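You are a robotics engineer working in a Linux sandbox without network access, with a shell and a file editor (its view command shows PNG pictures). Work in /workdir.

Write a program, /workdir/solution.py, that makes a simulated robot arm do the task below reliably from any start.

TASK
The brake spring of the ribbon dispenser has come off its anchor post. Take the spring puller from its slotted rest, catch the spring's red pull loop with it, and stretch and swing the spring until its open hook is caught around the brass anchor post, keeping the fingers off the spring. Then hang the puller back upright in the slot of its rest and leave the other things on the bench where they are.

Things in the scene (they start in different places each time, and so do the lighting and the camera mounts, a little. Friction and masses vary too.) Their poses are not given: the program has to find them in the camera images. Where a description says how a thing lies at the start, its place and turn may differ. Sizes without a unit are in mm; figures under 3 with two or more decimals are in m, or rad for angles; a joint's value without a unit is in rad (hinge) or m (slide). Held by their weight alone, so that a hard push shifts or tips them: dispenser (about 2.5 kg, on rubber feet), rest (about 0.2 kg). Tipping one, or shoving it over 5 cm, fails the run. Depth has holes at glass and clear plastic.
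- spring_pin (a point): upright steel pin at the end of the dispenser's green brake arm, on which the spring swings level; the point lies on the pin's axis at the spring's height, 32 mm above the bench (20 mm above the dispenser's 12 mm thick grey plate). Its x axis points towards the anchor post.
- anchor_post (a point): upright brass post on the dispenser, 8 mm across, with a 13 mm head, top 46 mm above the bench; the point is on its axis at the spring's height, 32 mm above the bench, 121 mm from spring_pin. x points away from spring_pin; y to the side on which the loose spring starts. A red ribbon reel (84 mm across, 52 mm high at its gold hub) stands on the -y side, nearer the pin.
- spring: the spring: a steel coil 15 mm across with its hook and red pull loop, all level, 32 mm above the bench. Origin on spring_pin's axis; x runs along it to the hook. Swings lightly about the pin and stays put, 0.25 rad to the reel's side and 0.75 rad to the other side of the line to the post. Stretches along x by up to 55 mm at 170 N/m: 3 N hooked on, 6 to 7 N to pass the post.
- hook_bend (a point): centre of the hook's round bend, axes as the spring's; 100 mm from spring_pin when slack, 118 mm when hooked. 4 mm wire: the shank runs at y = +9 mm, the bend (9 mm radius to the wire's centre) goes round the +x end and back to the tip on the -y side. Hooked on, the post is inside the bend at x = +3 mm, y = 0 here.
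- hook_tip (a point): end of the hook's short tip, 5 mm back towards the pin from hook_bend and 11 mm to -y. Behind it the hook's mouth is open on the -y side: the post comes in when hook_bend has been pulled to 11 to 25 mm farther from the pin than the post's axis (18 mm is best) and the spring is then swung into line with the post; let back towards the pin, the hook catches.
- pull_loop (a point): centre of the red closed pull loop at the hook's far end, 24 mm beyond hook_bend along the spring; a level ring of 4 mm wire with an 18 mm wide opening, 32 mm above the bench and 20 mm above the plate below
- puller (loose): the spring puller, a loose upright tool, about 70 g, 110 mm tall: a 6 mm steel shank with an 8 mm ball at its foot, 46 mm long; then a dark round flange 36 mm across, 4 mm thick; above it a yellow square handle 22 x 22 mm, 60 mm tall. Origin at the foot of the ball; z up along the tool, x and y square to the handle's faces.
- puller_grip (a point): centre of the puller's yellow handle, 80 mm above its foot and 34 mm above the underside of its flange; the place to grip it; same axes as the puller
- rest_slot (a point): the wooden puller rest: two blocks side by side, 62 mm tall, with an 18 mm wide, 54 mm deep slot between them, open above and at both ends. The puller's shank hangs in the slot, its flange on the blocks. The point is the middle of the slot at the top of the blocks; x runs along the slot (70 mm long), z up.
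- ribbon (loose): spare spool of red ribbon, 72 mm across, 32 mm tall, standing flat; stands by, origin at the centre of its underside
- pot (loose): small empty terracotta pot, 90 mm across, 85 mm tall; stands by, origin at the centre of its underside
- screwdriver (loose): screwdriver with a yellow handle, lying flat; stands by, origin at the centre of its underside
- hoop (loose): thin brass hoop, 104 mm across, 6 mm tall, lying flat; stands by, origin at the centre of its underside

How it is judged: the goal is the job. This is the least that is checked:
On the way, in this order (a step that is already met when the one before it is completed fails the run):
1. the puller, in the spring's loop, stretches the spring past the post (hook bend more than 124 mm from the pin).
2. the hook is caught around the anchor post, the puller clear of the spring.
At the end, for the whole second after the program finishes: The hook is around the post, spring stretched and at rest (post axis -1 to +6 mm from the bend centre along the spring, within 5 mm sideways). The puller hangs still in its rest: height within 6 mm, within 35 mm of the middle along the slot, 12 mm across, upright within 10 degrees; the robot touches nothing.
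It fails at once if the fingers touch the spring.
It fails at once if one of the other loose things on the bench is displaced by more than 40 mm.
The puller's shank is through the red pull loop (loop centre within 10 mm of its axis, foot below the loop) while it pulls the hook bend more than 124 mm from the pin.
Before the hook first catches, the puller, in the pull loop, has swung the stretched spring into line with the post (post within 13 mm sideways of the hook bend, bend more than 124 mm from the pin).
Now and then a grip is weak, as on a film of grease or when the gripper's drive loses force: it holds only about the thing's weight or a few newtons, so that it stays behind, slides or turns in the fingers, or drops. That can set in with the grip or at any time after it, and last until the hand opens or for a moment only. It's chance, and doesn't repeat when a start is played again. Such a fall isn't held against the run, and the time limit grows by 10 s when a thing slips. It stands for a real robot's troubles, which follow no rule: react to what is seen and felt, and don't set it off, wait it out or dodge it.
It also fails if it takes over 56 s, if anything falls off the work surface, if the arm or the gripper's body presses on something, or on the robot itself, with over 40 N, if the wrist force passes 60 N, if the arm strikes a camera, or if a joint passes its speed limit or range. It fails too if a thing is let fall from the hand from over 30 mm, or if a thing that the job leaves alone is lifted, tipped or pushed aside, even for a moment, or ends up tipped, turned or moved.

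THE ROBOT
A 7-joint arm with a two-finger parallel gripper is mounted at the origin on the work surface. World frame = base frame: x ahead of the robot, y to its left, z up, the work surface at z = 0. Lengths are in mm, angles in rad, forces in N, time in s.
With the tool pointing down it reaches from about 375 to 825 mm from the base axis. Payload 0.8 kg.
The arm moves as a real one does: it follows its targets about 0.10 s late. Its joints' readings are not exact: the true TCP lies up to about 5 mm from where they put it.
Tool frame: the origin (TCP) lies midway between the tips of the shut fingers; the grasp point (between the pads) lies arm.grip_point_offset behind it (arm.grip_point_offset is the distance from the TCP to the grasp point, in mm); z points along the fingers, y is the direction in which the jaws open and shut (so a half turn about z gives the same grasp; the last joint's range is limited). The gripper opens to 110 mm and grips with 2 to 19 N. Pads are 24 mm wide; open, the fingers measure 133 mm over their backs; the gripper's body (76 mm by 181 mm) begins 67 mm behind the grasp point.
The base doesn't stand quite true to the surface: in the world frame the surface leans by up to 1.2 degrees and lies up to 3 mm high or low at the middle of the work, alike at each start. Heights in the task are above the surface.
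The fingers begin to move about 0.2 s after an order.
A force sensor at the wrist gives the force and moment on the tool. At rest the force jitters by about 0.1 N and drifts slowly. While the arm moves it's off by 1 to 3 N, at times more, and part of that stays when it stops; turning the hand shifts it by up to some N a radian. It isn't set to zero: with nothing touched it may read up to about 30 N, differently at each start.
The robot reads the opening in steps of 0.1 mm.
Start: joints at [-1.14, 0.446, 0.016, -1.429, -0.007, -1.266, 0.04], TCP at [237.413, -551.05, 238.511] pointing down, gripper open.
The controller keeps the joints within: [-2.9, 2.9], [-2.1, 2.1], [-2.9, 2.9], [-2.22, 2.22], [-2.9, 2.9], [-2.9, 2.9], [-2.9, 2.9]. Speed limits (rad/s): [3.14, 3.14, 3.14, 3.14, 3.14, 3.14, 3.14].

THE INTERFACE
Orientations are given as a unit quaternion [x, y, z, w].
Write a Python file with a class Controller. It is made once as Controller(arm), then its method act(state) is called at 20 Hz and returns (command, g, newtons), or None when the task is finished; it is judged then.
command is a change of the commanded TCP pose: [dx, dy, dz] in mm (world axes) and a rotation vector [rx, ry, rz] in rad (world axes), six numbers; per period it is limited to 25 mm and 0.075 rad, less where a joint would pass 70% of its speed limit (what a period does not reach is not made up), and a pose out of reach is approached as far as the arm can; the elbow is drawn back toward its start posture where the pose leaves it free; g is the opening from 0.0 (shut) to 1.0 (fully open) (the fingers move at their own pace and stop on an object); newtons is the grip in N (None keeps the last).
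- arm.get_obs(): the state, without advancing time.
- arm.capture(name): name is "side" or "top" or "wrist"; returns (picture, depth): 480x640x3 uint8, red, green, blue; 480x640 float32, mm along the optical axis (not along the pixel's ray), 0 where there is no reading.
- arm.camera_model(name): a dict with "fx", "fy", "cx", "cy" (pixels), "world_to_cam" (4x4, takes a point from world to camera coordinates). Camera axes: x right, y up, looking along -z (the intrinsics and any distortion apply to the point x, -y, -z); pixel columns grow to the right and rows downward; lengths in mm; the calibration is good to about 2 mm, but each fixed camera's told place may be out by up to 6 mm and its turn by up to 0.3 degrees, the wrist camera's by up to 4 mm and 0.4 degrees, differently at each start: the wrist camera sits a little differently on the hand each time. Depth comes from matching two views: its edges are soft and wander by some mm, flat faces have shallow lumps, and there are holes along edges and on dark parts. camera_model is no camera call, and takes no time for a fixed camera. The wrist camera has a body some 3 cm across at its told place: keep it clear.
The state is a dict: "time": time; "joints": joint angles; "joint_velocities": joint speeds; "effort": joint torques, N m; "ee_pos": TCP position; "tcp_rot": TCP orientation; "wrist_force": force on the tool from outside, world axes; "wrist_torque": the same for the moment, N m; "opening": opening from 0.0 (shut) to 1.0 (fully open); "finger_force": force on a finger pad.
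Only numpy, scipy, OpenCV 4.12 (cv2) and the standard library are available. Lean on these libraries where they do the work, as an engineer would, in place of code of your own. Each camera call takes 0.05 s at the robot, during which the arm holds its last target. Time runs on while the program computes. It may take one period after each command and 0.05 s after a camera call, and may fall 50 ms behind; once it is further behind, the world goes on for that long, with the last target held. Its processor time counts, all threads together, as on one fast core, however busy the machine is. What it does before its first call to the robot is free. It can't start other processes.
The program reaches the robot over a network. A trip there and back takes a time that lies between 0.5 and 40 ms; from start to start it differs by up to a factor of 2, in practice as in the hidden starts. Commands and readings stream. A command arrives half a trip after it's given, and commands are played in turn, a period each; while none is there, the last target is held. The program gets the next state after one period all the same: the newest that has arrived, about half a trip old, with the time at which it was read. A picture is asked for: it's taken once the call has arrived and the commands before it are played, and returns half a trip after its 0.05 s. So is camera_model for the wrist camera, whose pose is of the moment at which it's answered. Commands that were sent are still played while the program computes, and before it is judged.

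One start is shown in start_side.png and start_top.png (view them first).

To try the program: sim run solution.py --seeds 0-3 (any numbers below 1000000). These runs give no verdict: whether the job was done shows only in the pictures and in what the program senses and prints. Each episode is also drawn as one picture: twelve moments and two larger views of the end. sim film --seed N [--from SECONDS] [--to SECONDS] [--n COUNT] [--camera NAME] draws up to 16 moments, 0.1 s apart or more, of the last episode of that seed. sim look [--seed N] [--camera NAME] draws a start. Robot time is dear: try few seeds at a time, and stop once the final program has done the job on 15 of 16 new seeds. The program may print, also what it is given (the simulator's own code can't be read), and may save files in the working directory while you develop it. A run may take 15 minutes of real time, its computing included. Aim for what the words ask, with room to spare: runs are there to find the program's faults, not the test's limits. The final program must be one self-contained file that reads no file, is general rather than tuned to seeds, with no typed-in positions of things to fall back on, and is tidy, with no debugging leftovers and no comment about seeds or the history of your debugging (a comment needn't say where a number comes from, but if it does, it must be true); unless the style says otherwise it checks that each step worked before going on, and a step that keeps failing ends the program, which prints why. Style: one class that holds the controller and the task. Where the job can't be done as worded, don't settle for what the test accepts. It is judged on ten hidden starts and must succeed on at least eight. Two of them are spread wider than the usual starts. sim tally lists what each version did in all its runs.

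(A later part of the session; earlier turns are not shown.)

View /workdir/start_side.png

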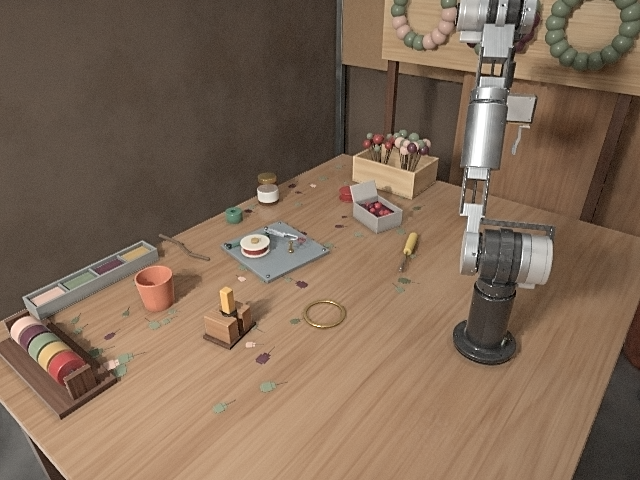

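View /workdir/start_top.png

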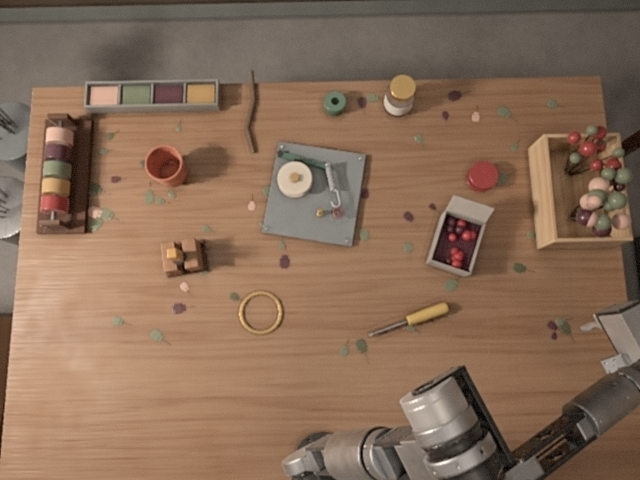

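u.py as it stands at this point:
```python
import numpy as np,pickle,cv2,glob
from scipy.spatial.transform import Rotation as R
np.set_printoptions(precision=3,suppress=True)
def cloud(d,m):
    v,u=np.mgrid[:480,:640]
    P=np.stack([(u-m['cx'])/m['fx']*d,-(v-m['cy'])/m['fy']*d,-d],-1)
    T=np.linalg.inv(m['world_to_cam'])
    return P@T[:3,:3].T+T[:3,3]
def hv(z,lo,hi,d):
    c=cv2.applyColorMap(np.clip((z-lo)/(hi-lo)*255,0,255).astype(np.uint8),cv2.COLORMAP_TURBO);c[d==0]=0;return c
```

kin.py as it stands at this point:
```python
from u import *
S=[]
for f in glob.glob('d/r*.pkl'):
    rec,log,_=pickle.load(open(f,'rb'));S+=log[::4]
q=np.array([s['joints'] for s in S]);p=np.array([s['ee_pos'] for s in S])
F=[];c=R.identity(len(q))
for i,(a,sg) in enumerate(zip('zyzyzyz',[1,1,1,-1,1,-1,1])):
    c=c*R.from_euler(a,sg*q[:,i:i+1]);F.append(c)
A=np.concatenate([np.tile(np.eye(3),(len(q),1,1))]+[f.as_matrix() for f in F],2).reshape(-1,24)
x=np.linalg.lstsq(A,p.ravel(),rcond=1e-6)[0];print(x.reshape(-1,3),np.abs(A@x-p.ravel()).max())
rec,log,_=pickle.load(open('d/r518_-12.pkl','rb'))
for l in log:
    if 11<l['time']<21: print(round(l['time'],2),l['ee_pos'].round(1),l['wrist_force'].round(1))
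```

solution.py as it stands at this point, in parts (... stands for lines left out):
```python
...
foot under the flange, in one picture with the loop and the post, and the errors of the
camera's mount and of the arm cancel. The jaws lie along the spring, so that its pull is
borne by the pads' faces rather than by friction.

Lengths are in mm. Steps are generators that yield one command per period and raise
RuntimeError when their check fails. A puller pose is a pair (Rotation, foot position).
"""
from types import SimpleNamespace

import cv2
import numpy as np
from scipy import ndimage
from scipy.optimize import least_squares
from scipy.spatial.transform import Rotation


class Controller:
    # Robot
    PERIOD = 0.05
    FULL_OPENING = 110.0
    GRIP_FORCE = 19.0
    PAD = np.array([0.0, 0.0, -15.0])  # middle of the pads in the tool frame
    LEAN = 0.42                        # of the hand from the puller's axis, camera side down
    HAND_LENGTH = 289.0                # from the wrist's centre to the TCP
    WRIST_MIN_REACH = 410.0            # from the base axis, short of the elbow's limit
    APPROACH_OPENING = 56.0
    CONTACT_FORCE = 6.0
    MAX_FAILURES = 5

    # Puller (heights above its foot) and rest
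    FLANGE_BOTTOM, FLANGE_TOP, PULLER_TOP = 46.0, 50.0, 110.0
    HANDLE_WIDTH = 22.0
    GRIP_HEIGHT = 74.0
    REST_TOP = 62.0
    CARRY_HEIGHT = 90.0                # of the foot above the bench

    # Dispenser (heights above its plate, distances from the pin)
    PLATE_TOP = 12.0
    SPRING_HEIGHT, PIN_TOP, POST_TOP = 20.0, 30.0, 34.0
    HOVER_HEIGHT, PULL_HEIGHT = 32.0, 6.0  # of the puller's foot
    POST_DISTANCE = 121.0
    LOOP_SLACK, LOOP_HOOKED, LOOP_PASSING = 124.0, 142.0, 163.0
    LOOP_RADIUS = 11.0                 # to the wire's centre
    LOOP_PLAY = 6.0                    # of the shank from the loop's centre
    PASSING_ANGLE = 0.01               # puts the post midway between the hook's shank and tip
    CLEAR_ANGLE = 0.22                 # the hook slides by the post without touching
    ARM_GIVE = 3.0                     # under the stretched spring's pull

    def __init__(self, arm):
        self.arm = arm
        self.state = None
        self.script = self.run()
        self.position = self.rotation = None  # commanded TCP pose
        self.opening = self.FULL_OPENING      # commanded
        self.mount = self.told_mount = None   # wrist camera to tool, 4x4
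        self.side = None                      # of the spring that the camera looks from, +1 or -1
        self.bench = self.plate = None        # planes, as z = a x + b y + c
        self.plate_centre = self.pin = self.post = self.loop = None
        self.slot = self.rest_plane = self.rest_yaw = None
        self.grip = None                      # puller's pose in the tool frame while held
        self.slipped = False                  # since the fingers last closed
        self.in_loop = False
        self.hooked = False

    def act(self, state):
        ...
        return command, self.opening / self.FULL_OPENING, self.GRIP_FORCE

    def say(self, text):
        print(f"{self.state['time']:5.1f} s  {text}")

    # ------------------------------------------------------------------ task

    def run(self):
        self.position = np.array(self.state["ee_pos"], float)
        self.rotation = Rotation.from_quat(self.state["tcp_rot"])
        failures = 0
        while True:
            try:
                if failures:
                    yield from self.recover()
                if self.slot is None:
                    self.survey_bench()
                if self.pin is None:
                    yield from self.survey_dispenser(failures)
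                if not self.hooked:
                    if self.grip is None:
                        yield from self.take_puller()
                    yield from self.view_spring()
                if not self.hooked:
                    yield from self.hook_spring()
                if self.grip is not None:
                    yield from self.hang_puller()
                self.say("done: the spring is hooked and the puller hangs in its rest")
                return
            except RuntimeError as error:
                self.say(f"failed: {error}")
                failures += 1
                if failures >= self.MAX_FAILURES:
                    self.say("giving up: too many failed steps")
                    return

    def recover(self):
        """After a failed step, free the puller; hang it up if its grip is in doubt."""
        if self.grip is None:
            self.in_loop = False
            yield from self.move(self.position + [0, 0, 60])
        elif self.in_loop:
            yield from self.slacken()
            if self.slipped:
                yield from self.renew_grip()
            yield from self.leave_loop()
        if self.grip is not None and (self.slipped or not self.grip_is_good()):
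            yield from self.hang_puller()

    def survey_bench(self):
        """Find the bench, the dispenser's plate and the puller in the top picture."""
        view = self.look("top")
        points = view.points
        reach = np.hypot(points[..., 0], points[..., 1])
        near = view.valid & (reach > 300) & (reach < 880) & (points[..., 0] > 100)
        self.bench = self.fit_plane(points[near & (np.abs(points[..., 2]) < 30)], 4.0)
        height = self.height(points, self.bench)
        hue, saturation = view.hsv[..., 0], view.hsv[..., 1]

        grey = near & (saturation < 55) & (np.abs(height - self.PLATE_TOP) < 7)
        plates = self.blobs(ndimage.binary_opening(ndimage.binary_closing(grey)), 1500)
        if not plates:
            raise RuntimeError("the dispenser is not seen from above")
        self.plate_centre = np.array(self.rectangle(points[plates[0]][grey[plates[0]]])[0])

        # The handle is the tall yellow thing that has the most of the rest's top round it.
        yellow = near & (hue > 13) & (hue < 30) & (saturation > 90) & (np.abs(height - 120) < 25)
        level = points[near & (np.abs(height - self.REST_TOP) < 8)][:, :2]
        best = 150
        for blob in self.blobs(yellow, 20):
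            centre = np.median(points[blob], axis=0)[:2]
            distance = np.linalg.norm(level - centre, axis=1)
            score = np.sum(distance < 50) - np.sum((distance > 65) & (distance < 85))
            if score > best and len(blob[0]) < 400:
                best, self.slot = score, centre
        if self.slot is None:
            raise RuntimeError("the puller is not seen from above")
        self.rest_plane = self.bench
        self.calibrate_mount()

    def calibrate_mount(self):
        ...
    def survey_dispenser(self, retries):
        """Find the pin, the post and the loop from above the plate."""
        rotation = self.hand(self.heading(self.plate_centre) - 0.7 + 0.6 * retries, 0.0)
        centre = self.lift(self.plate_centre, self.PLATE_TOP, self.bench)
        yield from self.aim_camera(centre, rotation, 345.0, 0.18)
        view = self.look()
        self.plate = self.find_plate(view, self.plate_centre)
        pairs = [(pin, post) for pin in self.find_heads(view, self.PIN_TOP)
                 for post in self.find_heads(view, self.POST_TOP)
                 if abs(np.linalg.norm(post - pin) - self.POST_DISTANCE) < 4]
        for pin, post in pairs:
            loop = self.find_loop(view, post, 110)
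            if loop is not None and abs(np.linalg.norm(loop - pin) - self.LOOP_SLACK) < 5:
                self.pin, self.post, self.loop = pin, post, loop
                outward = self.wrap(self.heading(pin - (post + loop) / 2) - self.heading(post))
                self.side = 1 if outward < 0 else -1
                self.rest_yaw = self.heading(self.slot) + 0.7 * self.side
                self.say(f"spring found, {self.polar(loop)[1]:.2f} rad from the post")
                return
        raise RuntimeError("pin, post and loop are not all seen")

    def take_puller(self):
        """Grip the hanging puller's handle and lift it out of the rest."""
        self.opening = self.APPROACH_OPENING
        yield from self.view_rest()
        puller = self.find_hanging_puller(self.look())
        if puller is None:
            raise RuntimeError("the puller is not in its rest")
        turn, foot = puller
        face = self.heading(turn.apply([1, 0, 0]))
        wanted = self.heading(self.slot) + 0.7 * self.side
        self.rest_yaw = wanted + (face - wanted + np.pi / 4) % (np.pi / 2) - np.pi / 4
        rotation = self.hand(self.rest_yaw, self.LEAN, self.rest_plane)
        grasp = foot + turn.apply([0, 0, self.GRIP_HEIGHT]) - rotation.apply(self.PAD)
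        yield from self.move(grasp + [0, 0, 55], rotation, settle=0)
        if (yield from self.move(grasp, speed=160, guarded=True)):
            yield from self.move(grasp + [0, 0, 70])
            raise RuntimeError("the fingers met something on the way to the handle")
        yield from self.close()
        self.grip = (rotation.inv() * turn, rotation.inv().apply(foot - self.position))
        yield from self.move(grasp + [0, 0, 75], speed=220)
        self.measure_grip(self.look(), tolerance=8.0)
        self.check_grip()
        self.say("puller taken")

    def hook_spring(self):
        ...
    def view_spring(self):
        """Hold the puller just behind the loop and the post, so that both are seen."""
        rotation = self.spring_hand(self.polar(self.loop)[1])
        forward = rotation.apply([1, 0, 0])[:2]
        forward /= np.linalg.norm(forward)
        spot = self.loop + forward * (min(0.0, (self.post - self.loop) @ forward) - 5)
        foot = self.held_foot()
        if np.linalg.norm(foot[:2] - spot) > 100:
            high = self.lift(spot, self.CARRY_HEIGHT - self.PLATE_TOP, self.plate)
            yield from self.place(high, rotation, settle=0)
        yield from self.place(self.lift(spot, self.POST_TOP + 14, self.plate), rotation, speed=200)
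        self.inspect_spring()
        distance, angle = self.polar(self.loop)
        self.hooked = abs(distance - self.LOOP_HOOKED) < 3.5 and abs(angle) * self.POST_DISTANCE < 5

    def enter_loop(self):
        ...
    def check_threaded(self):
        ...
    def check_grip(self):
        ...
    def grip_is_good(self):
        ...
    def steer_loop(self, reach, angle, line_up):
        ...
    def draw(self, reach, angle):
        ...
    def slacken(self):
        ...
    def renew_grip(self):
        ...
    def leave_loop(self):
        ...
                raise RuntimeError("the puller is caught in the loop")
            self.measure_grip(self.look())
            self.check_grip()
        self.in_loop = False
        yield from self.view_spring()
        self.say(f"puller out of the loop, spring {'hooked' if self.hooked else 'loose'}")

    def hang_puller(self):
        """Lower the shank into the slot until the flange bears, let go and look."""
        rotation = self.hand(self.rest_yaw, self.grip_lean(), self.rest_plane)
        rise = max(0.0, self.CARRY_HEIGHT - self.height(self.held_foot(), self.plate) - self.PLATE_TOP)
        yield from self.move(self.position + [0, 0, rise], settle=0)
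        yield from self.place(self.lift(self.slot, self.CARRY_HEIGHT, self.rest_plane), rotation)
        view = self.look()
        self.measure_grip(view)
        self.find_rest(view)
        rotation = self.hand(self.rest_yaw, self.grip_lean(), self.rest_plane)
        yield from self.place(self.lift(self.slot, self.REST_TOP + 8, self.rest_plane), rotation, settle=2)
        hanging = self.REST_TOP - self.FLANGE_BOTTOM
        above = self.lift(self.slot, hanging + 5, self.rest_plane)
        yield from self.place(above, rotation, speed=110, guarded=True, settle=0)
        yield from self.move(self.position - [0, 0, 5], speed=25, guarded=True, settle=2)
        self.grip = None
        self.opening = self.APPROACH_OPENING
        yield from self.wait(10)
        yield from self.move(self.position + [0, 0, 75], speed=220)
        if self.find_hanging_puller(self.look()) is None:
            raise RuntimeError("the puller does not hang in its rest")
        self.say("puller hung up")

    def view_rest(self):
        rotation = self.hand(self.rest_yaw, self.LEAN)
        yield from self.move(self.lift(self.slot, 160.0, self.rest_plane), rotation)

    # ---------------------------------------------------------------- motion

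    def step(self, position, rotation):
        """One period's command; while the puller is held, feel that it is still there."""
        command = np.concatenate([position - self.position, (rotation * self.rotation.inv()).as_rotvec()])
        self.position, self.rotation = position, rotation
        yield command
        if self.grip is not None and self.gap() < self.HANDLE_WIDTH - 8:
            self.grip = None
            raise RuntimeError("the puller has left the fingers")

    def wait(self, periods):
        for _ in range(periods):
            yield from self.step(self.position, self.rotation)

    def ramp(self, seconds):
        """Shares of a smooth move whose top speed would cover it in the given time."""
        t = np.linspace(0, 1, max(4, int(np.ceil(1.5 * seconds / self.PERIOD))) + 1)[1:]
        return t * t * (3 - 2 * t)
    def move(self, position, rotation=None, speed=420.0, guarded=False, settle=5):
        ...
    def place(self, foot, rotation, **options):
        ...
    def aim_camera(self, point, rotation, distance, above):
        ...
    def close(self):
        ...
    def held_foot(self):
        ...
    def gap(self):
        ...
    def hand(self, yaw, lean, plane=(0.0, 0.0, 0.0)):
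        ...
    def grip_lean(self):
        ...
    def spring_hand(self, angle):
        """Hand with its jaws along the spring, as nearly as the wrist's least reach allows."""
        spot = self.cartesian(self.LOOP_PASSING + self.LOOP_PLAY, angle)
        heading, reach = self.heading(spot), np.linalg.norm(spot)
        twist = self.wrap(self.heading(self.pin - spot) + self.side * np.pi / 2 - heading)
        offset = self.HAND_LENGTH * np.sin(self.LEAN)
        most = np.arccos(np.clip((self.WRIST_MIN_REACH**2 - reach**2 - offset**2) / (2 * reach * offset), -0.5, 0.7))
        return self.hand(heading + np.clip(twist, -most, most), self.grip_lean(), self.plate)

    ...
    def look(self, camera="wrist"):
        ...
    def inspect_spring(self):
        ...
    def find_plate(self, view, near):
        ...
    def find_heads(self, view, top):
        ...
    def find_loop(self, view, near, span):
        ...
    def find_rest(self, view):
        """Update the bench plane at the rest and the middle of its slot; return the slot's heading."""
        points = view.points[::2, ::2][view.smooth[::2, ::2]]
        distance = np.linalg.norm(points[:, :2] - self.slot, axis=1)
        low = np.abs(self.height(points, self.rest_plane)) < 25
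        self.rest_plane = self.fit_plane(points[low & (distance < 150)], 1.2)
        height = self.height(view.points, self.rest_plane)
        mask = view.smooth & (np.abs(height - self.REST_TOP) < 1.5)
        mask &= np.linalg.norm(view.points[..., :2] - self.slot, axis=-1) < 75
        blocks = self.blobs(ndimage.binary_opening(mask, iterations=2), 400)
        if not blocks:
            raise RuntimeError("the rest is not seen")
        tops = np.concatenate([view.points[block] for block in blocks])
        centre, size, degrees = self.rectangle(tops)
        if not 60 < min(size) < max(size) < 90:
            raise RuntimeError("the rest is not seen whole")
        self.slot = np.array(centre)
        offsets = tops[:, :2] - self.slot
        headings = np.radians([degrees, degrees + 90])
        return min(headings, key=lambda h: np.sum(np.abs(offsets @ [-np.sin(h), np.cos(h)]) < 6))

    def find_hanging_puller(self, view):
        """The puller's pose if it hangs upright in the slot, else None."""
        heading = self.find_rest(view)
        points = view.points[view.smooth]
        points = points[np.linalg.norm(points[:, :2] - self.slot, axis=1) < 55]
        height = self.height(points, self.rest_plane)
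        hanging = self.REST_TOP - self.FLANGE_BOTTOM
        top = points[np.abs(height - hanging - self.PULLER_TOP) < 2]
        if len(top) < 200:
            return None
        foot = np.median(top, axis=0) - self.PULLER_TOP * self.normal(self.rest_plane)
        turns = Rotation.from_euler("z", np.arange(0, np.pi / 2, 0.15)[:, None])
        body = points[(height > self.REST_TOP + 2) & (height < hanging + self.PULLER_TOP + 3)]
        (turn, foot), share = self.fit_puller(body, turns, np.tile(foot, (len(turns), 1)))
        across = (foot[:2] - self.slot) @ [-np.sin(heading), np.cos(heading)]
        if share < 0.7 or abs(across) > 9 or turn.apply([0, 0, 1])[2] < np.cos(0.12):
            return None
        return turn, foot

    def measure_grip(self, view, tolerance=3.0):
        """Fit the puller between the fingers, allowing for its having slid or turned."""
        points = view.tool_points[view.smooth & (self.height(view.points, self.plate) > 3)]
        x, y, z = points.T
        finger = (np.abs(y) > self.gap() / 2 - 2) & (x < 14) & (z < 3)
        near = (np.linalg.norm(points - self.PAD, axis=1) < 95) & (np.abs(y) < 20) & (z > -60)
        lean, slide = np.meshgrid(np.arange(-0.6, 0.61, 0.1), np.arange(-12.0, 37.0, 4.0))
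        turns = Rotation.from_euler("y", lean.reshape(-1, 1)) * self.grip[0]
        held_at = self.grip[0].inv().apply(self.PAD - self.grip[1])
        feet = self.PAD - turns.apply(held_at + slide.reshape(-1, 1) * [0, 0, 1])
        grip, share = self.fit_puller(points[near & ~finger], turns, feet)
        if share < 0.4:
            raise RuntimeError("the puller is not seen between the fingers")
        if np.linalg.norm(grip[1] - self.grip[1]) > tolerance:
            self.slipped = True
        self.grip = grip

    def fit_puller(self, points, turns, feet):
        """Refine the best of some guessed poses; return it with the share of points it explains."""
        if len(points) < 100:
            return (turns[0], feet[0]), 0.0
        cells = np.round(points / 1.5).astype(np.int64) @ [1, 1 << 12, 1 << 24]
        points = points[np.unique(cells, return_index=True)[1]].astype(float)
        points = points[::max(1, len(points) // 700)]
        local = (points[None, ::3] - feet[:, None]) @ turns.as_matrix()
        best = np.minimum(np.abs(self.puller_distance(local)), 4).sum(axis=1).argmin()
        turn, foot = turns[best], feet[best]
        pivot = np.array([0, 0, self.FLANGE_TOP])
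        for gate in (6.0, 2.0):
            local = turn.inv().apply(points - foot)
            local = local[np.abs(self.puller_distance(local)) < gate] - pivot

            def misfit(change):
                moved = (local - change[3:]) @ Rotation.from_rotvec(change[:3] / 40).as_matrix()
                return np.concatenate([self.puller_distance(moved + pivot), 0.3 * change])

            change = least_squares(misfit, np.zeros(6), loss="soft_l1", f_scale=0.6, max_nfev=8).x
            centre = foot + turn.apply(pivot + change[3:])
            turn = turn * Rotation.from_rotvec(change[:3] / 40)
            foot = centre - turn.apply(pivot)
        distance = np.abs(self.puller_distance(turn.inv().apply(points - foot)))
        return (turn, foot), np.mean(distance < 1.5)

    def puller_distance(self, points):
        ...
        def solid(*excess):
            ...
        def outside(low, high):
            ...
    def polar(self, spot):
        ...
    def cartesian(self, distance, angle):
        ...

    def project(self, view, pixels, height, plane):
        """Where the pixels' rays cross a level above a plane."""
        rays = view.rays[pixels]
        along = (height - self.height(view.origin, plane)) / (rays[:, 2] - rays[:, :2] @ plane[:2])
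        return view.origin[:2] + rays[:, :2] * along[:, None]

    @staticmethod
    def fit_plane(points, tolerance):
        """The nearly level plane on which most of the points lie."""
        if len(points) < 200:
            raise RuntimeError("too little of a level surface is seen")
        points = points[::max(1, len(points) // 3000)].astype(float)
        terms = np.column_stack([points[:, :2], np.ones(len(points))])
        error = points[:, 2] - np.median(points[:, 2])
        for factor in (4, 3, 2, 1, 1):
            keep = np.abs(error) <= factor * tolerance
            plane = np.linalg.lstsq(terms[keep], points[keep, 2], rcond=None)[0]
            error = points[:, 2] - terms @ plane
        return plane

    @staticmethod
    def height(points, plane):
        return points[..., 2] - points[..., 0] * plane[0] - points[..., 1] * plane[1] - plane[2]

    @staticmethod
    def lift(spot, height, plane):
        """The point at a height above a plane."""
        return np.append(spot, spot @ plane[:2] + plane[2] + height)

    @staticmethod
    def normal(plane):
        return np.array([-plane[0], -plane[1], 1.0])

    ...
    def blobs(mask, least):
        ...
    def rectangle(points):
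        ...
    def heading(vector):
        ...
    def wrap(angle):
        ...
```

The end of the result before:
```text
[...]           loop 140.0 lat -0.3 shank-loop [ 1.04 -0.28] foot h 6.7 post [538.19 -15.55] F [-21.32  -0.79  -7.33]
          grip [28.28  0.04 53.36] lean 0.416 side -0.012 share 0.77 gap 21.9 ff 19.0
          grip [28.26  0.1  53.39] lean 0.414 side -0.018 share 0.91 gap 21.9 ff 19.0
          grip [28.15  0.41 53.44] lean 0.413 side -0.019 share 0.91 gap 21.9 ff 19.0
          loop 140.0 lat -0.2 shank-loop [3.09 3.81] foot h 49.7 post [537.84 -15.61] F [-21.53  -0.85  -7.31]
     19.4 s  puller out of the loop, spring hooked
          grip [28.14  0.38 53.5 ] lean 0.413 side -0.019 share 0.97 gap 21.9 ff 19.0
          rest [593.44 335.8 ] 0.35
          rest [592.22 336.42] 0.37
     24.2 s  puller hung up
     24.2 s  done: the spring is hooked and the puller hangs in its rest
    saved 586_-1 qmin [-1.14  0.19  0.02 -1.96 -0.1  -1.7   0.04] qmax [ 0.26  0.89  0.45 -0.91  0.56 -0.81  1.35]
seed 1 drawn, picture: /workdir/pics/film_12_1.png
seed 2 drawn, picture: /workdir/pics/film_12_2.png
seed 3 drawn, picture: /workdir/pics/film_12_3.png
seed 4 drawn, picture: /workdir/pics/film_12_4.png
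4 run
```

```bash
cd /workdir; cat > kin.py <<'E'
from u import *
AX=np.array([[0,0,1],[0,1,0],[0,0,1],[0,-1,0],[0,0,1],[0,-1,0],[0,0,1.]])
LK=np.array([[0,64.4,230.2],[0,0,0],[0,-50.4,468.2],[0,0,0],[0,-34.9,415.7],[0,0,0],[0,0,289.1]])
def fk(q):
    M=np.eye(3);p=np.zeros(3);O=[];A=[]
    for t,a,l in zip(R.from_rotvec(AX*q[:,None]).as_matrix(),AX,LK):
        O.append(p);A.append(M@a);M=M@t;p=p+M@l
    A=np.array(A)
    return p,R.from_matrix(M*[-1,-1,1]),np.vstack([np.cross(A,p-np.array(O)).T/300,A.T])
logs=[pickle.load(open(f,'rb'))[1] for f in glob.glob('d/r*.pkl')]
print(fk(logs[0][0]['joints'])[0],logs[0][0]['ee_pos'])
for name,w in (('all',np.ones(7)),('q3',np.eye(7)[2]),('no1',1-np.eye(7)[0]),('no17',np.array([0,1,1,1,1,1,0]))):
  for k in (0,.01,.03,.1):
    E=[]
    for log in logs:
        q=log[0]['joints'].copy();h=q.copy()
        for l in log[::2]:
            p,r,J=fk(q);Ji=np.linalg.pinv(J);e=np.r_[(l['ee_pos']-p)/300,(R.from_quat(l['tcp_rot'])*r.inv()).as_rotvec()]
            q=q+Ji@e+(np.eye(7)-Ji@J)@(k*w*(h-q));E.append(q-l['joints'])
    print(name,k,np.abs(E).max(0))
for log in logs:
    l=min(log,key=lambda l:l['joints'][3]);W=l['ee_pos']-R.from_quat(l['tcp_rot']).apply([0,0,289]);print(l['time'],l['joints'],np.hypot(*W[:2]),W[2])
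E
python3 kin.py
```

```text
[ 237.418 -550.666  237.718] [ 237.359 -550.681  237.763]
all 0 [0.88  0.141 1.048 0.161 0.462 0.187 0.396]
all 0.01 [0.895 0.141 1.028 0.164 0.412 0.19  0.404]
all 0.03 [0.915 0.141 1.052 0.168 0.41  0.186 0.412]
all 0.1 [0.933 0.141 1.072 0.17  0.412 0.185 0.414]
q3 0 [0.88  0.141 1.048 0.161 0.462 0.187 0.396]
q3 0.01 [0.604 0.125 0.688 0.114 0.321 0.114 0.286]
q3 0.03 [0.394 0.1   0.457 0.077 0.243 0.073 0.209]
q3 0.1 [0.365 0.096 0.427 0.072 0.224 0.066 0.198]
no1 0 [0.88  0.141 1.048 0.161 0.462 0.187 0.396]
no1 0.01 [0.612 0.126 0.697 0.115 0.323 0.114 0.289]
no1 0.03 [0.438 0.106 0.505 0.085 0.261 0.081 0.226]
no1 0.1 [0.444 0.106 0.506 0.084 0.263 0.082 0.226]
no17 0 [0.88  0.141 1.048 0.161 0.462 0.187 0.396]
no17 0.01 [0.511 0.114 0.583 0.095 0.291 0.102 0.252]
no17 0.03 [0.193 0.056 0.242 0.042 0.142 0.044 0.119]
no17 0.1 [0.12  0.027 0.16  0.028 0.079 0.024 0.071]
15.6667 [-0.404  0.439  0.061 -1.923  0.393 -1.018  0.765] 485.58523250248066 347.0482034749082
13.7583 [ 0.379  0.338 -0.2   -2.187 -0.544 -0.701 -1.036] 397.56462877845547 350.5605697341736
14.1833 [-0.165  0.386 -0.001 -1.985  0.49  -0.882  1.032] 454.2278630549179 354.06022678721195
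16.1167 [-0.266  0.419  0.061 -1.956  0.557 -0.811  1.194] 469.5779050995226 343.9555901785993
13.625 [ 0.426  0.369 -0.425 -2.2   -0.497 -0.544 -1.353] 379.9685204874049 349.5855395066498
```

```bash
cd /workdir; cat > p2.py <<'E'
exec(open('ed.py').read())
rep("WRIST_MIN_REACH = 410.0","WRIST_MIN_REACH = 430.0")
rep("    HAND_LENGTH = 289.0                # from the wrist's centre to the TCP\n","")
rep("offset = self.HAND_LENGTH *","offset = self.LINKS[-1, 2] *")
rep("    MAX_FAILURES = 5\n","""    MAX_FAILURES = 6
    JOINT_LIMITS = np.array([2.9, 2.1, 2.9, 2.22, 2.9, 2.9, 2.9])
    JOINT_AXES = np.array([[0, 0, 1], [0, 1, 0], [0, 0, 1], [0, -1, 0], [0, 0, 1], [0, -1, 0], [0, 0, 1]])
    LINKS = np.array([[0, 64.4, 230.2], [0, 0, 0], [0, -50.4, 468.2], [0, 0, 0],
                      [0, -34.9, 415.7], [0, 0, 0], [0, 0, 289.1]])
""")
rep("    APPROACH_OPENING = 56.0\n","    APPROACH_OPENING, RETRIEVE_OPENING = 56.0, 38.0\n")
rep("124.0, 142.0, 163.0","124.0, 141.0, 163.0")
rep("self.LOOP_HOOKED) < 3.5 and","self.LOOP_HOOKED) < 5 and")
rep("self.side = 1 if outward < 0 else -1","self.side = 1 if outward < -0.1 else -1")
rep("        self.in_loop = False\n        self.hooked = False\n\n","""        self.lost_at = None                   # where the puller was last known, while it is lost
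        self.in_loop = self.hooked = self.hung = False

""")
rep("        self.bench = self.plate = None ","        self.home = self.clutter = None       # start joints; points of the things on the bench\n        self.bench = self.plate = None ")
fn('run','''
    def run(self):
        self.position = np.array(self.state["ee_pos"], float)
        self.rotation = Rotation.from_quat(self.state["tcp_rot"])
        self.home = np.array(self.state["joints"], float)
        for failures in range(self.MAX_FAILURES):
            try:
                if self.slot is None:
                    self.survey_bench()
                if self.pin is None:
                    yield from self.survey_dispenser(failures)
                elif failures:
                    yield from self.recover()
                if not self.hooked:
                    if self.grip is None:
                        yield from self.take_puller()
                    yield from self.view_spring()
                if not self.hooked:
                    yield from self.hook_spring()
                if not self.hung:
                    yield from self.hang_puller()
                self.say("done: the spring is hooked and the puller hangs in its rest")
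                return
            except RuntimeError as error:
                self.say(f"failed: {error}")
        self.say("giving up: too many failed steps")
''')
fn('recover','''
    def recover(self):
        """After a failed step, get the puller well gripped and free, or else back into its rest."""
        if self.in_loop:
            yield from self.slacken()
            if self.slipped:
                yield from self.renew_grip()
            yield from self.leave_loop()
        if self.lost_at is not None:
            yield from self.retrieve_puller()
        if self.grip is not None and (self.slipped or not self.grip_is_good()):
            yield from self.hang_puller()
''')
rep("        self.rest_plane = self.bench\n","""        self.rest_plane = self.bench
        away = np.linalg.norm(points[..., :2] - self.slot, axis=-1) > 65
        self.clutter = self.thin(points[view.valid & away & (height > 15) & (height < 220)], 12.0)
""")
rep('''        if puller is None:
            raise RuntimeError("the puller is not in its rest")''','''        if puller is None:
            self.lose_puller(self.slot)
            raise RuntimeError("the puller is not in its rest")''')
rep('''        if (yield from self.move(grasp, speed=160, guarded=True)):
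            yield from self.move(grasp + [0, 0, 70])
            raise RuntimeError("the fingers met something on the way to the handle")
        yield from self.close()
        self.grip = (rotation.inv() * turn, rotation.inv().apply(foot - self.position))
        yield from self.move(grasp + [0, 0, 75], speed=220)
        self.measure_grip(self.look(), tolerance=8.0)
        self.check_grip()
        self.say("puller taken")
''','''        yield from self.pick(puller, grasp, [0, 0, 75])
        self.check_grip()
        self.say("puller taken")

    def pick(self, puller, grasp, rise):
        """From just above the grasp: go down, shut the fingers, lift and see how it is held."""
        above = self.position
        if (yield from self.move(grasp, speed=160, guarded=True)):
            yield from self.move(above)
            raise RuntimeError("the fingers met something on the way to the handle")
        yield from self.close()
        self.hung, self.lost_at = False, None
        self.grip = (self.rotation.inv() * puller[0], self.rotation.inv().apply(puller[1] - self.position))
        yield from self.move(grasp + rise, speed=220)
        self.measure_grip(self.look(), tolerance=8.0)
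''')
fn('hang_puller','''
    def hang_puller(self):
        """Lower the shank into the slot until the flange bears, let go and look."""
        lean = self.grip_lean()
        usual = abs(lean - self.LEAN) < 0.3
        yaw = self.rest_yaw if usual else self.choose_hanging_yaw(self.grip, self.state["joints"])
        if yaw is None:
            raise RuntimeError("the arm cannot reach the rest with the puller held like this")
        carry = self.CARRY_HEIGHT if usual else self.HIGH_CARRY_HEIGHT
        rise = carry - self.PLATE_TOP - self.height(self.held_foot(), self.plate)
        if rise > 10:
            yield from self.move(self.position + [0, 0, rise], settle=0)
        yield from self.place(self.lift(self.slot, carry, self.rest_plane), self.hand(yaw, lean, self.rest_plane))
        view = self.look()
        self.measure_grip(view)
        if usual:
            self.find_rest(view)
        rotation = self.hand(yaw, self.grip_lean(), self.rest_plane)
        hanging = self.REST_TOP - self.FLANGE_BOTTOM
        for aside in (0.0, 5.0, -5.0):
            spot = self.slot + aside * self.across_slot
            yield from self.place(self.lift(spot, self.REST_TOP + 8, self.rest_plane), rotation, settle=2)
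            yield from self.place(self.lift(spot, hanging + 5, self.rest_plane), rotation,
                                  speed=100, guarded=True, settle=0)
            if self.height(self.held_foot(), self.rest_plane) < self.REST_TOP - 15:
                break
        else:
            yield from self.move(self.position + [0, 0, 30])
            raise RuntimeError("the foot does not find the slot")
        yield from self.move(self.position - [0, 0, 5], speed=25, guarded=True, settle=2)
        self.lose_puller(self.slot)
        self.opening = self.APPROACH_OPENING
        yield from self.wait(10)
        yield from self.move(self.position + [0, 0, 75], speed=220, settle=5 if usual else 0)
        if not usual:
            yield from self.view_rest()
        if self.find_hanging_puller(self.look()) is None:
            raise RuntimeError("the puller does not hang in its rest")
        self.hung, self.lost_at = True, None
        self.say("puller hung up")
''')
rep("    CARRY_HEIGHT = 90.0                # of the foot above the bench\n","    CARRY_HEIGHT, HIGH_CARRY_HEIGHT = 90.0, 140.0  # of the foot above the bench\n")
rep("self.slot = self.rest_plane = self.rest_yaw = None","self.slot = self.across_slot = self.rest_plane = self.rest_yaw = None")
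rep('''        headings = np.radians([degrees, degrees + 90])
        return min(headings, key=lambda h: np.sum(np.abs(offsets @ [-np.sin(h), np.cos(h)]) < 6))''',
'''        sides = [np.array([np.cos(angle), np.sin(angle)]) for angle in np.radians([degrees, degrees + 90])]
        self.across_slot = min(sides, key=lambda side: np.sum(np.abs(offsets @ side) < 6))''')
rep("the middle of its slot; return the slot's heading.","the middle and direction of its slot.")
rep("        heading = self.find_rest(view)\n","        self.find_rest(view)\n")
rep("@ [-np.sin(heading), np.cos(heading)]","@ self.across_slot")
rep('''            self.grip = None
            raise RuntimeError("the puller has left the fingers")''','''            self.lose_puller(self.state["ee_pos"][:2])
            raise RuntimeError("the puller has left the fingers")''')
rep('''    # ---------------------------------------------------------------- motion
''','''    # ------------------------------------------------------- a fallen puller

    def lose_puller(self, spot):
        self.grip, self.in_loop, self.hung, self.lost_at = None, False, False, np.array(spot)

    def retrieve_puller(self):
        """Look for the puller round where it was lost, and pick it up unless it hangs in the rest."""
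        self.opening = self.APPROACH_OPENING
        yield from self.wait(6)
        rise = 160 - self.height(self.position, self.plate)
        if rise > 10:
            yield from self.move(self.position + [0, 0, rise], settle=0)
        if np.linalg.norm(self.lost_at - self.slot) < 30:
            yield from self.view_rest()
            with suppress(RuntimeError):
                if self.find_hanging_puller(self.look()) is not None:
                    self.hung, self.lost_at = True, None
                    return
        self.opening = self.FULL_OPENING
        for offset in ([0, 0], [0, 160], [0, -160], [-110, 0], [150, 0]):
            spot = self.lost_at + offset
            rotation = self.hand(self.heading(spot), -0.15)
            yield from self.aim_camera(self.lift(spot, 0.0, self.plate), rotation, 390.0, 0.0)
            view = self.look()
            puller = self.find_fallen_puller(view)
            if puller is not None:
                break
        else:
            raise RuntimeError("the fallen puller is not found")
        self.lost_at = (puller[1] + puller[0].apply([0, 0, self.FLANGE_TOP]))[:2]
        self.say("fallen puller found")
        grasp, rotation = self.choose_grasp(puller, view)
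        self.opening = self.RETRIEVE_OPENING
        yield from self.move(grasp + [0, 0, 130], rotation, settle=0)
        yield from self.move(grasp + [0, 0, 35], settle=3)
        yield from self.pick(puller, grasp, [0, 0, 130])
        self.say("puller picked up")

    def choose_grasp(self, puller, view):
        """The clear, reachable grasp from which the hand leans least when the puller is upright."""
        turn, foot = puller
        near = view.valid & (np.linalg.norm(view.points[..., :2] - self.lost_at, axis=-1) < 220)
        near &= view.tool_points[..., 2] > 20
        distance = self.puller_distance(turn.inv().apply(view.points[near] - foot))
        things = view.points[near][(distance > 14) | ((distance > 4) & view.smooth[near])]
        close = self.thin(things[np.linalg.norm(things[:, :2] - self.lost_at, axis=1) < 90], 3.0)
        far = self.clutter[np.linalg.norm(self.clutter[:, :2] - self.lost_at, axis=1) < 400]
        coarse = np.vstack([self.thin(things, 10.0), far])
        for lean, sign, face in product(np.arange(self.LEAN, 1.7, 0.14), (1, -1), range(4)):
            rotation = turn * self.hand(face * np.pi / 2, sign * lean)
            if rotation.apply([0, 0, 1])[2] > -0.68 or abs(rotation.apply([0, 1, 0])[2]) > 0.55:
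                continue
            for height, raised in product((78.0, 90.0, 102.0), (0.0, 3.0, 6.0, 9.0, 12.0)):
                grasp = foot + turn.apply([0, 0, height]) + [0, 0, raised] - rotation.apply(self.PAD)
                if self.clearance(self.finger_balls(), grasp, rotation, close) > 2:
                    break
            else:
                continue
            if self.clearance(self.hand_balls(), grasp, rotation, coarse) < 4:
                continue
            above = (grasp + [0, 0, 130], rotation)
            joints = self.follow(self.state["joints"], [above, (grasp, rotation), above])
            grip = (rotation.inv() * turn, rotation.inv().apply(foot - grasp))
            if joints is not None and self.choose_hanging_yaw(grip, joints) is not None:
                return grasp, rotation
        raise RuntimeError("there is no clear way to grip the fallen puller")

    def choose_hanging_yaw(self, grip, joints):
        """A yaw at which a puller held askew can be hung up, or None."""
        lean = self.grip_lean(grip)
        now = self.heading(self.kinematics(joints)[1].apply([0, 1, 0])) + np.pi / 2
        hanging = self.lift(self.slot, self.REST_TOP - self.FLANGE_BOTTOM, self.rest_plane)
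        reel = self.lift(self.plate_centre, self.REST_TOP, self.bench)
        for change in sorted(np.arange(-2.8, 2.9, 0.35), key=abs):
            rotation = self.hand(now + change, lean, self.rest_plane)
            position = hanging - rotation.apply(grip[1])
            if self.clearance(self.hand_balls(), position, rotation, np.vstack([self.clutter, reel])) < 15:
                continue
            above = (position + [0, 0, self.HIGH_CARRY_HEIGHT], rotation)
            if self.follow(joints, [above, (position, rotation), above, self.rest_viewpoint()]) is not None:
                return now + change
        return None

    def finger_balls(self):
        """Balls (x, y, z, radius) in the tool frame that cover the fingers as they close."""
        sides = np.outer([-1, 1], [self.HANDLE_WIDTH / 2 + 5.5, self.RETRIEVE_OPENING / 2 + 5.5]).ravel()
        return np.array(list(product((-7, 0, 7), sides, np.arange(-4.5, -70, -9), [5.5])))

    def hand_balls(self):
        """Balls that cover the gripper's body, the wrist and the camera."""
        body = product((-18, 18), np.linspace(-71, 71, 5), (-98, -135), [26])
        wrist = product([0], [0], (-200, -245, -290), [50])
        return np.array([*body, *wrist, (*self.mount[:3, 3], 28)])

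    def clearance(self, balls, position, rotation, tops):
        """Least distance from balls on the hand to the bench and to columns that end at given points."""
        centres = position + rotation.apply(balls[:, :3])
        level = cdist(centres[:, :2], tops[:, :2])
        distance = np.hypot(level, np.maximum(centres[:, 2:] - tops[:, 2], 0)).min(axis=1, initial=np.inf)
        bench = self.height(centres, self.plate) + self.PLATE_TOP
        return np.min(np.minimum(distance, bench) - balls[:, 3])

    def kinematics(self, joints):
        """TCP position, rotation and Jacobian (lengths in units of the hand's length)."""
        frame, origins, axes = np.eye(3), [np.zeros(3)], []
        turns = Rotation.from_rotvec(self.JOINT_AXES * joints[:, None]).as_matrix()
        for turn, axis, link in zip(turns, self.JOINT_AXES, self.LINKS):
            axes.append(frame @ axis)
            frame = frame @ turn
            origins.append(origins[-1] + frame @ link)
        levers = (origins[-1] - origins[:-1]) / self.LINKS[-1, 2]
        jacobian = np.hstack([np.cross(axes, levers), axes]).T
        return origins[-1], Rotation.from_matrix(frame * [-1, -1, 1]), jacobian

    def follow(self, joints, poses):
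        """Predict the joints after a chain of poses; None if one nears a limit or the wrist straightens."""
        joints = np.array(joints, float)
        pull = 0.15 * np.array([0, 1, 1, 1, 1, 1, 0])
        for position, rotation in poses:
            for remaining in range(12, 0, -1):
                at, turned, jacobian = self.kinematics(joints)
                error = np.append((position - at) / self.LINKS[-1, 2], (rotation * turned.inv()).as_rotvec())
                inverse = np.linalg.pinv(jacobian)
                drift = pull * (self.home - joints)
                joints += inverse @ (error / remaining - jacobian @ drift) + drift
                if np.any(np.abs(joints) > 0.96 * self.JOINT_LIMITS) or not -2.1 < joints[5] < -0.3 or joints[3] > -0.4:
                    return None
        return joints

    # ---------------------------------------------------------------- motion
''')
fn('view_rest','''
    def rest_viewpoint(self):
        return self.lift(self.slot, 160.0, self.rest_plane), self.hand(self.rest_yaw, self.LEAN)
''')
s=s.replace("self.view_rest()","self.move(*self.rest_viewpoint())")
fn('grip_lean','''
    def grip_lean(self, grip=None):
        """The hand's lean at which the held puller is upright."""
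        axis = (grip or self.grip)[0].apply([0, 0, 1])
        return np.arctan2(-axis[0], -axis[2])
''')
rep('''    def measure_grip(''','''    def find_fallen_puller(self, view):
        """The pose of a puller lying or leaning anywhere in the picture, or None."""
        height = self.height(view.points, self.plate) + self.PLATE_TOP
        hue, saturation = view.hsv[..., 0], view.hsv[..., 1]
        on_plate = (np.abs(height - self.PLATE_TOP) < 3) & (saturation < 60)
        raised = view.smooth & (height > 6) & ~on_plate & (view.tool_points[..., 2] > 20)
        yellow = raised & (hue > 13) & (hue < 24) & (saturation > 95)
        for blob in self.blobs(ndimage.binary_opening(yellow, iterations=2), 350):
            handle = view.points[blob]
            middle = handle.mean(axis=0)
            axis = np.linalg.eigh(np.cov(handle.T))[1][:, 2]
            if not 35 < np.ptp(handle @ axis) < 80:
                continue
            facing = view.origin - middle
            facing -= axis * (facing @ axis)
            middle = middle - facing / np.linalg.norm(facing) * self.HANDLE_WIDTH / 2
            rolls = Rotation.from_euler("z", np.arange(0, np.pi / 2, 0.2)[:, None])
            turns = Rotation.concatenate([Rotation.align_vectors([end * axis], [[0, 0, 1]])[0] * rolls
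                                          for end in (1, -1)])
            around = view.points[raised & (np.linalg.norm(view.points - middle, axis=-1) < 85)]
            (turn, foot), _ = self.fit_puller(around, turns, middle - turns.apply([0, 0, 80]))
            local = turn.inv().apply(around - foot)
            flange = (np.abs(self.puller_distance(local)) < 2) & (local[:, 2] < self.FLANGE_TOP + 1)
            fits = np.abs(self.puller_distance(turn.inv().apply(handle - foot))) < 2
            if fits.mean() > 0.8 and flange.sum() > 25:
                return turn, foot
        return None

    def measure_grip(''')
rep('''        cells = np.round(points / 1.5).astype(np.int64) @ [1, 1 << 12, 1 << 24]
        points = points[np.unique(cells, return_index=True)[1]].astype(float)
''','''        points = self.thin(points, 1.5)
''')
rep('''    @staticmethod
    def height(''','''    @staticmethod
    def thin(points, spacing):
        """One point from each cell of a grid."""
        cells = np.round(points / spacing).astype(np.int64) @ [1, 1 << 12, 1 << 24]
        return points[np.unique(cells, return_index=True)[1]].astype(float)

    @staticmethod
    def height(''')
rep("from types import","from contextlib import suppress\nfrom itertools import product\nfrom types import")
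rep("from scipy.spatial.transform","from scipy.spatial.distance import cdist\nfrom scipy.spatial.transform")
open('solution.py','w').write(s)
E
python3 p2.py
python3 - <<'E'
s=open('dbg.txt').read()
s=s.replace("round(r,2)","s.across_slot")
s=s.replace("INJECT=None","""    def say(s,t):
        super().say(t); s.__dict__.setdefault('ev',{}).setdefault(t,s.state['time'])
    def choose_grasp(s,p,v):
        print('      fallen foot',p[1],'axis',p[0].apply([0,0,1]),'x',p[0].apply([1,0,0]))
        t=time.process_time()
        try: g,r=super().choose_grasp(p,v)
        finally: print('      cpu',round(time.process_time()-t,2))
        print('      grasp',g,'z',r.apply([0,0,1]),'x',r.apply([1,0,0])); return g,r
def drop(event,delay,dur=0.35):
    def f(s,st,r):
        t=s.__dict__.get('ev',{}).get(event)
        if t is not None and delay<=st['time']-t<delay+dur: return r[0],max(r[1],0.36),r[2]
        return r
    return f
def weak(event,delay,force=2.,dur=99):
    def f(s,st,r):
        t=s.__dict__.get('ev',{}).get(event)
        if t is not None and delay<=st['time']-t<delay+dur and not getattr(s,'cured',0):
            if r[1]>0: s.cured=1
            return r[0],r[1],force
        return r
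    return f
INJECT=None""")
open('dbg.txt','w').write(s)
E
(cat solution.py dbg.txt; echo "INJECT=drop('puller taken',0.7)") > dev.py; sim run dev.py --seeds 5-6
```

```text
seed 5: ran (19.79 s, 4.12 s of it while the program computed)
  peaks (forces smoothed over 0.04 s; joint_speed as a share of its limit): {'wrist_N': 2.2, 'joint_speed': 0.28}
  printed:
      3.1 s  spring found, 0.24 rad from the post
          rest [578.66 274.46] [0.45 0.89]
          grip [29.35  0.41 52.4 ] lean 0.415 side -0.019 share 0.78 gap 22.1 ff 19.0
      7.0 s  puller taken
          ! 8.09 gap 34.9 ff 0.0
          ! 8.24 gap 39.4 ff 0.0
          ! 8.39 gap 32.9 ff 0.0
          ! 8.54 gap 12.5 ff 0.0
      8.5 s  failed: the puller has left the fingers
     11.1 s  fallen puller found
          fallen foot [536.7    3.51  47.08] axis [-0.01 -0.95 -0.33] x [ 1.   -0.02  0.01]
          cpu 0.97
     11.1 s  failed: there is no clear way to grip the fallen puller
     12.8 s  fallen puller found
          fallen foot [539.72   1.18  46.17] axis [-0.04 -0.95 -0.32] x [ 1.   -0.05  0.01]
          cpu 0.91
     12.8 s  failed: there is no clear way to grip the fallen puller
     14.4 s  fallen puller found
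          fallen foot [537.64   1.87  46.71] axis [-0.01 -0.95 -0.32] x [ 1.   -0.03  0.04]
          cpu 0.68
     14.4 s  failed: there is no clear way to grip the fallen puller
     15.7 s  fallen puller found
          fallen foot [541.39   1.93  47.02] axis [-0.06 -0.94 -0.33] x [ 1.   -0.07  0.02]
          cpu 1.51
     15.7 s  failed: there is no clear way to grip the fallen puller
     17.7 s  fallen puller found
          fallen foot [537.01   1.5   47.61] axis [-0.   -0.94 -0.33] x [ 1.   -0.01  0.03]
          cpu 0.89
     17.7 s  failed: there is no clear way to grip the fallen puller
     17.7 s  giving up: too many failed steps
    saved 631_54 qmin [-1.14  0.2  -0.02 -1.81 -0.14 -1.6   0.04] qmax [ 0.19  0.81  0.42 -1.12  0.44 -1.03  1.18]
seed 6: ran (25.47 s, 2.52 s of it while the program computed)
  peaks (forces smoothed over 0.04 s; joint_speed as a share of its limit): {'wrist_N': 17.11, 'joint_speed': 0.67}
  printed:
      3.2 s  spring found, 0.55 rad from the post
          rest [ 544.07 -228.89] [-0.17  0.99]
          ! 6.79 gap 28.2 ff 19.0
          ! 6.94 gap 28.2 ff 19.0
          ! 7.09 gap 28.2 ff 19.0
          ! 7.24 gap 28.2 ff 19.0
          ! 7.39 gap 28.2 ff 19.0
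          grip [29.08  0.52 53.01] lean 0.420 side -0.003 share 0.98 gap 28.2 ff 19.0
      7.4 s  puller taken
          ! 7.85 gap 28.2 ff 19.0
          ! 8.00 gap 28.2 ff 19.0
          ! 8.15 gap 28.2 ff 19.0
          ! 8.30 gap 28.2 ff 19.0
          ! 8.45 gap 33.0 ff 0.0
          ! 8.60 gap 39.3 ff 0.0
          ! 8.75 gap 39.0 ff 0.0
          ! 8.90 gap 21.8 ff 0.0
      9.0 s  failed: the puller has left the fingers
     11.3 s  fallen puller found
          fallen foot [351.5   43.65  27.76] axis [ 0.36  0.93 -0.1 ] x [-0.03 -0.09 -1.  ]
          cpu 0.56
     11.3 s  failed: there is no clear way to grip the fallen puller
     12.9 s  fallen puller found
          fallen foot [351.02  43.64  27.69] axis [ 0.35  0.93 -0.09] x [-0.01 -0.1  -1.  ]
          cpu 0.73
     12.9 s  failed: there is no clear way to grip the fallen puller
     14.3 s  fallen puller found
          fallen foot [350.12  43.55  28.13] axis [ 0.37  0.93 -0.1 ] x [ 0.   -0.11 -0.99]
          cpu 0.42
     14.3 s  failed: there is no clear way to grip the fallen puller
     15.5 s  fallen puller found
          fallen foot [353.49  42.84  27.83] axis [ 0.33  0.94 -0.09] x [-0.01 -0.1  -1.  ]
          cpu 0.69
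     15.5 s  failed: there is no clear way to grip the fallen puller
     16.8 s  fallen puller found
          fallen foot [ 299.23 -141.46   13.33] axis [ 0.99 -0.15  0.03] x [ 0.16  0.97 -0.18]
          cpu 0.21
          grasp [ 390.12 -157.73   17.53] z [-0.65 -0.03 -0.75] x [ 0.74 -0.24 -0.63]
          ! 20.06 gap 23.9 ff 18.9
          ! 20.21 gap 23.9 ff 18.9
          ! 20.36 gap 23.9 ff 18.9
          ! 20.51 gap 23.9 ff 18.9
          ! 20.66 gap 23.9 ff 18.9
          ! 20.81 gap 23.9 ff 18.9
          ! 20.96 gap 23.9 ff 18.9
          grip [-57.11   2.57  53.18] lean -0.838 side -0.011 share 0.42 gap 23.9 ff 18.9
     21.1 s  puller picked up
          ! 21.23 gap 23.9 ff 18.9
          ! 21.38 gap 23.9 ff 18.9
          ! 21.52 gap 23.9 ff 18.9
          ! 21.68 gap 23.9 ff 18.9
          ! 21.82 gap 23.9 ff 18.9
          ! 21.98 gap 23.9 ff 18.9
          ! 22.12 gap 23.9 ff 18.9
          ! 22.27 gap 23.9 ff 18.9
          ! 22.43 gap 23.9 ff 19.0
          ! 22.57 gap 23.9 ff 19.0
          ! 22.73 gap 23.9 ff 19.0
          ! 22.88 gap 23.9 ff 19.0
          ! 23.02 gap 23.9 ff 19.0
          ! 23.18 gap 23.9 ff 19.0
          ! 23.32 gap 23.9 ff 19.0
          grip [-45.22   4.79  41.06] lean -0.856 side -0.040 share 0.59 gap 23.9 ff 19.0
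          ! 23.58 gap 23.9 ff 19.0
          ! 23.73 gap 23.9 ff 19.0
          ! 23.88 gap 20.2 ff 17.8
          ! 24.03 gap 16.1 ff 15.4
     24.1 s  failed: the puller has left the fingers
     24.1 s  giving up: too many failed steps
    saved 548_99 qmin [-1.14 -0.11 -0.2  -2.09 -0.14 -1.6  -2.17] qmax [ 0.34  0.82  0.36 -1.27  1.49 -0.61  0.95]
seed 5 drawn, picture: /workdir/pics/film_14_5.png
seed 6 drawn, picture: /workdir/pics/film_14_6.png
2 run
```

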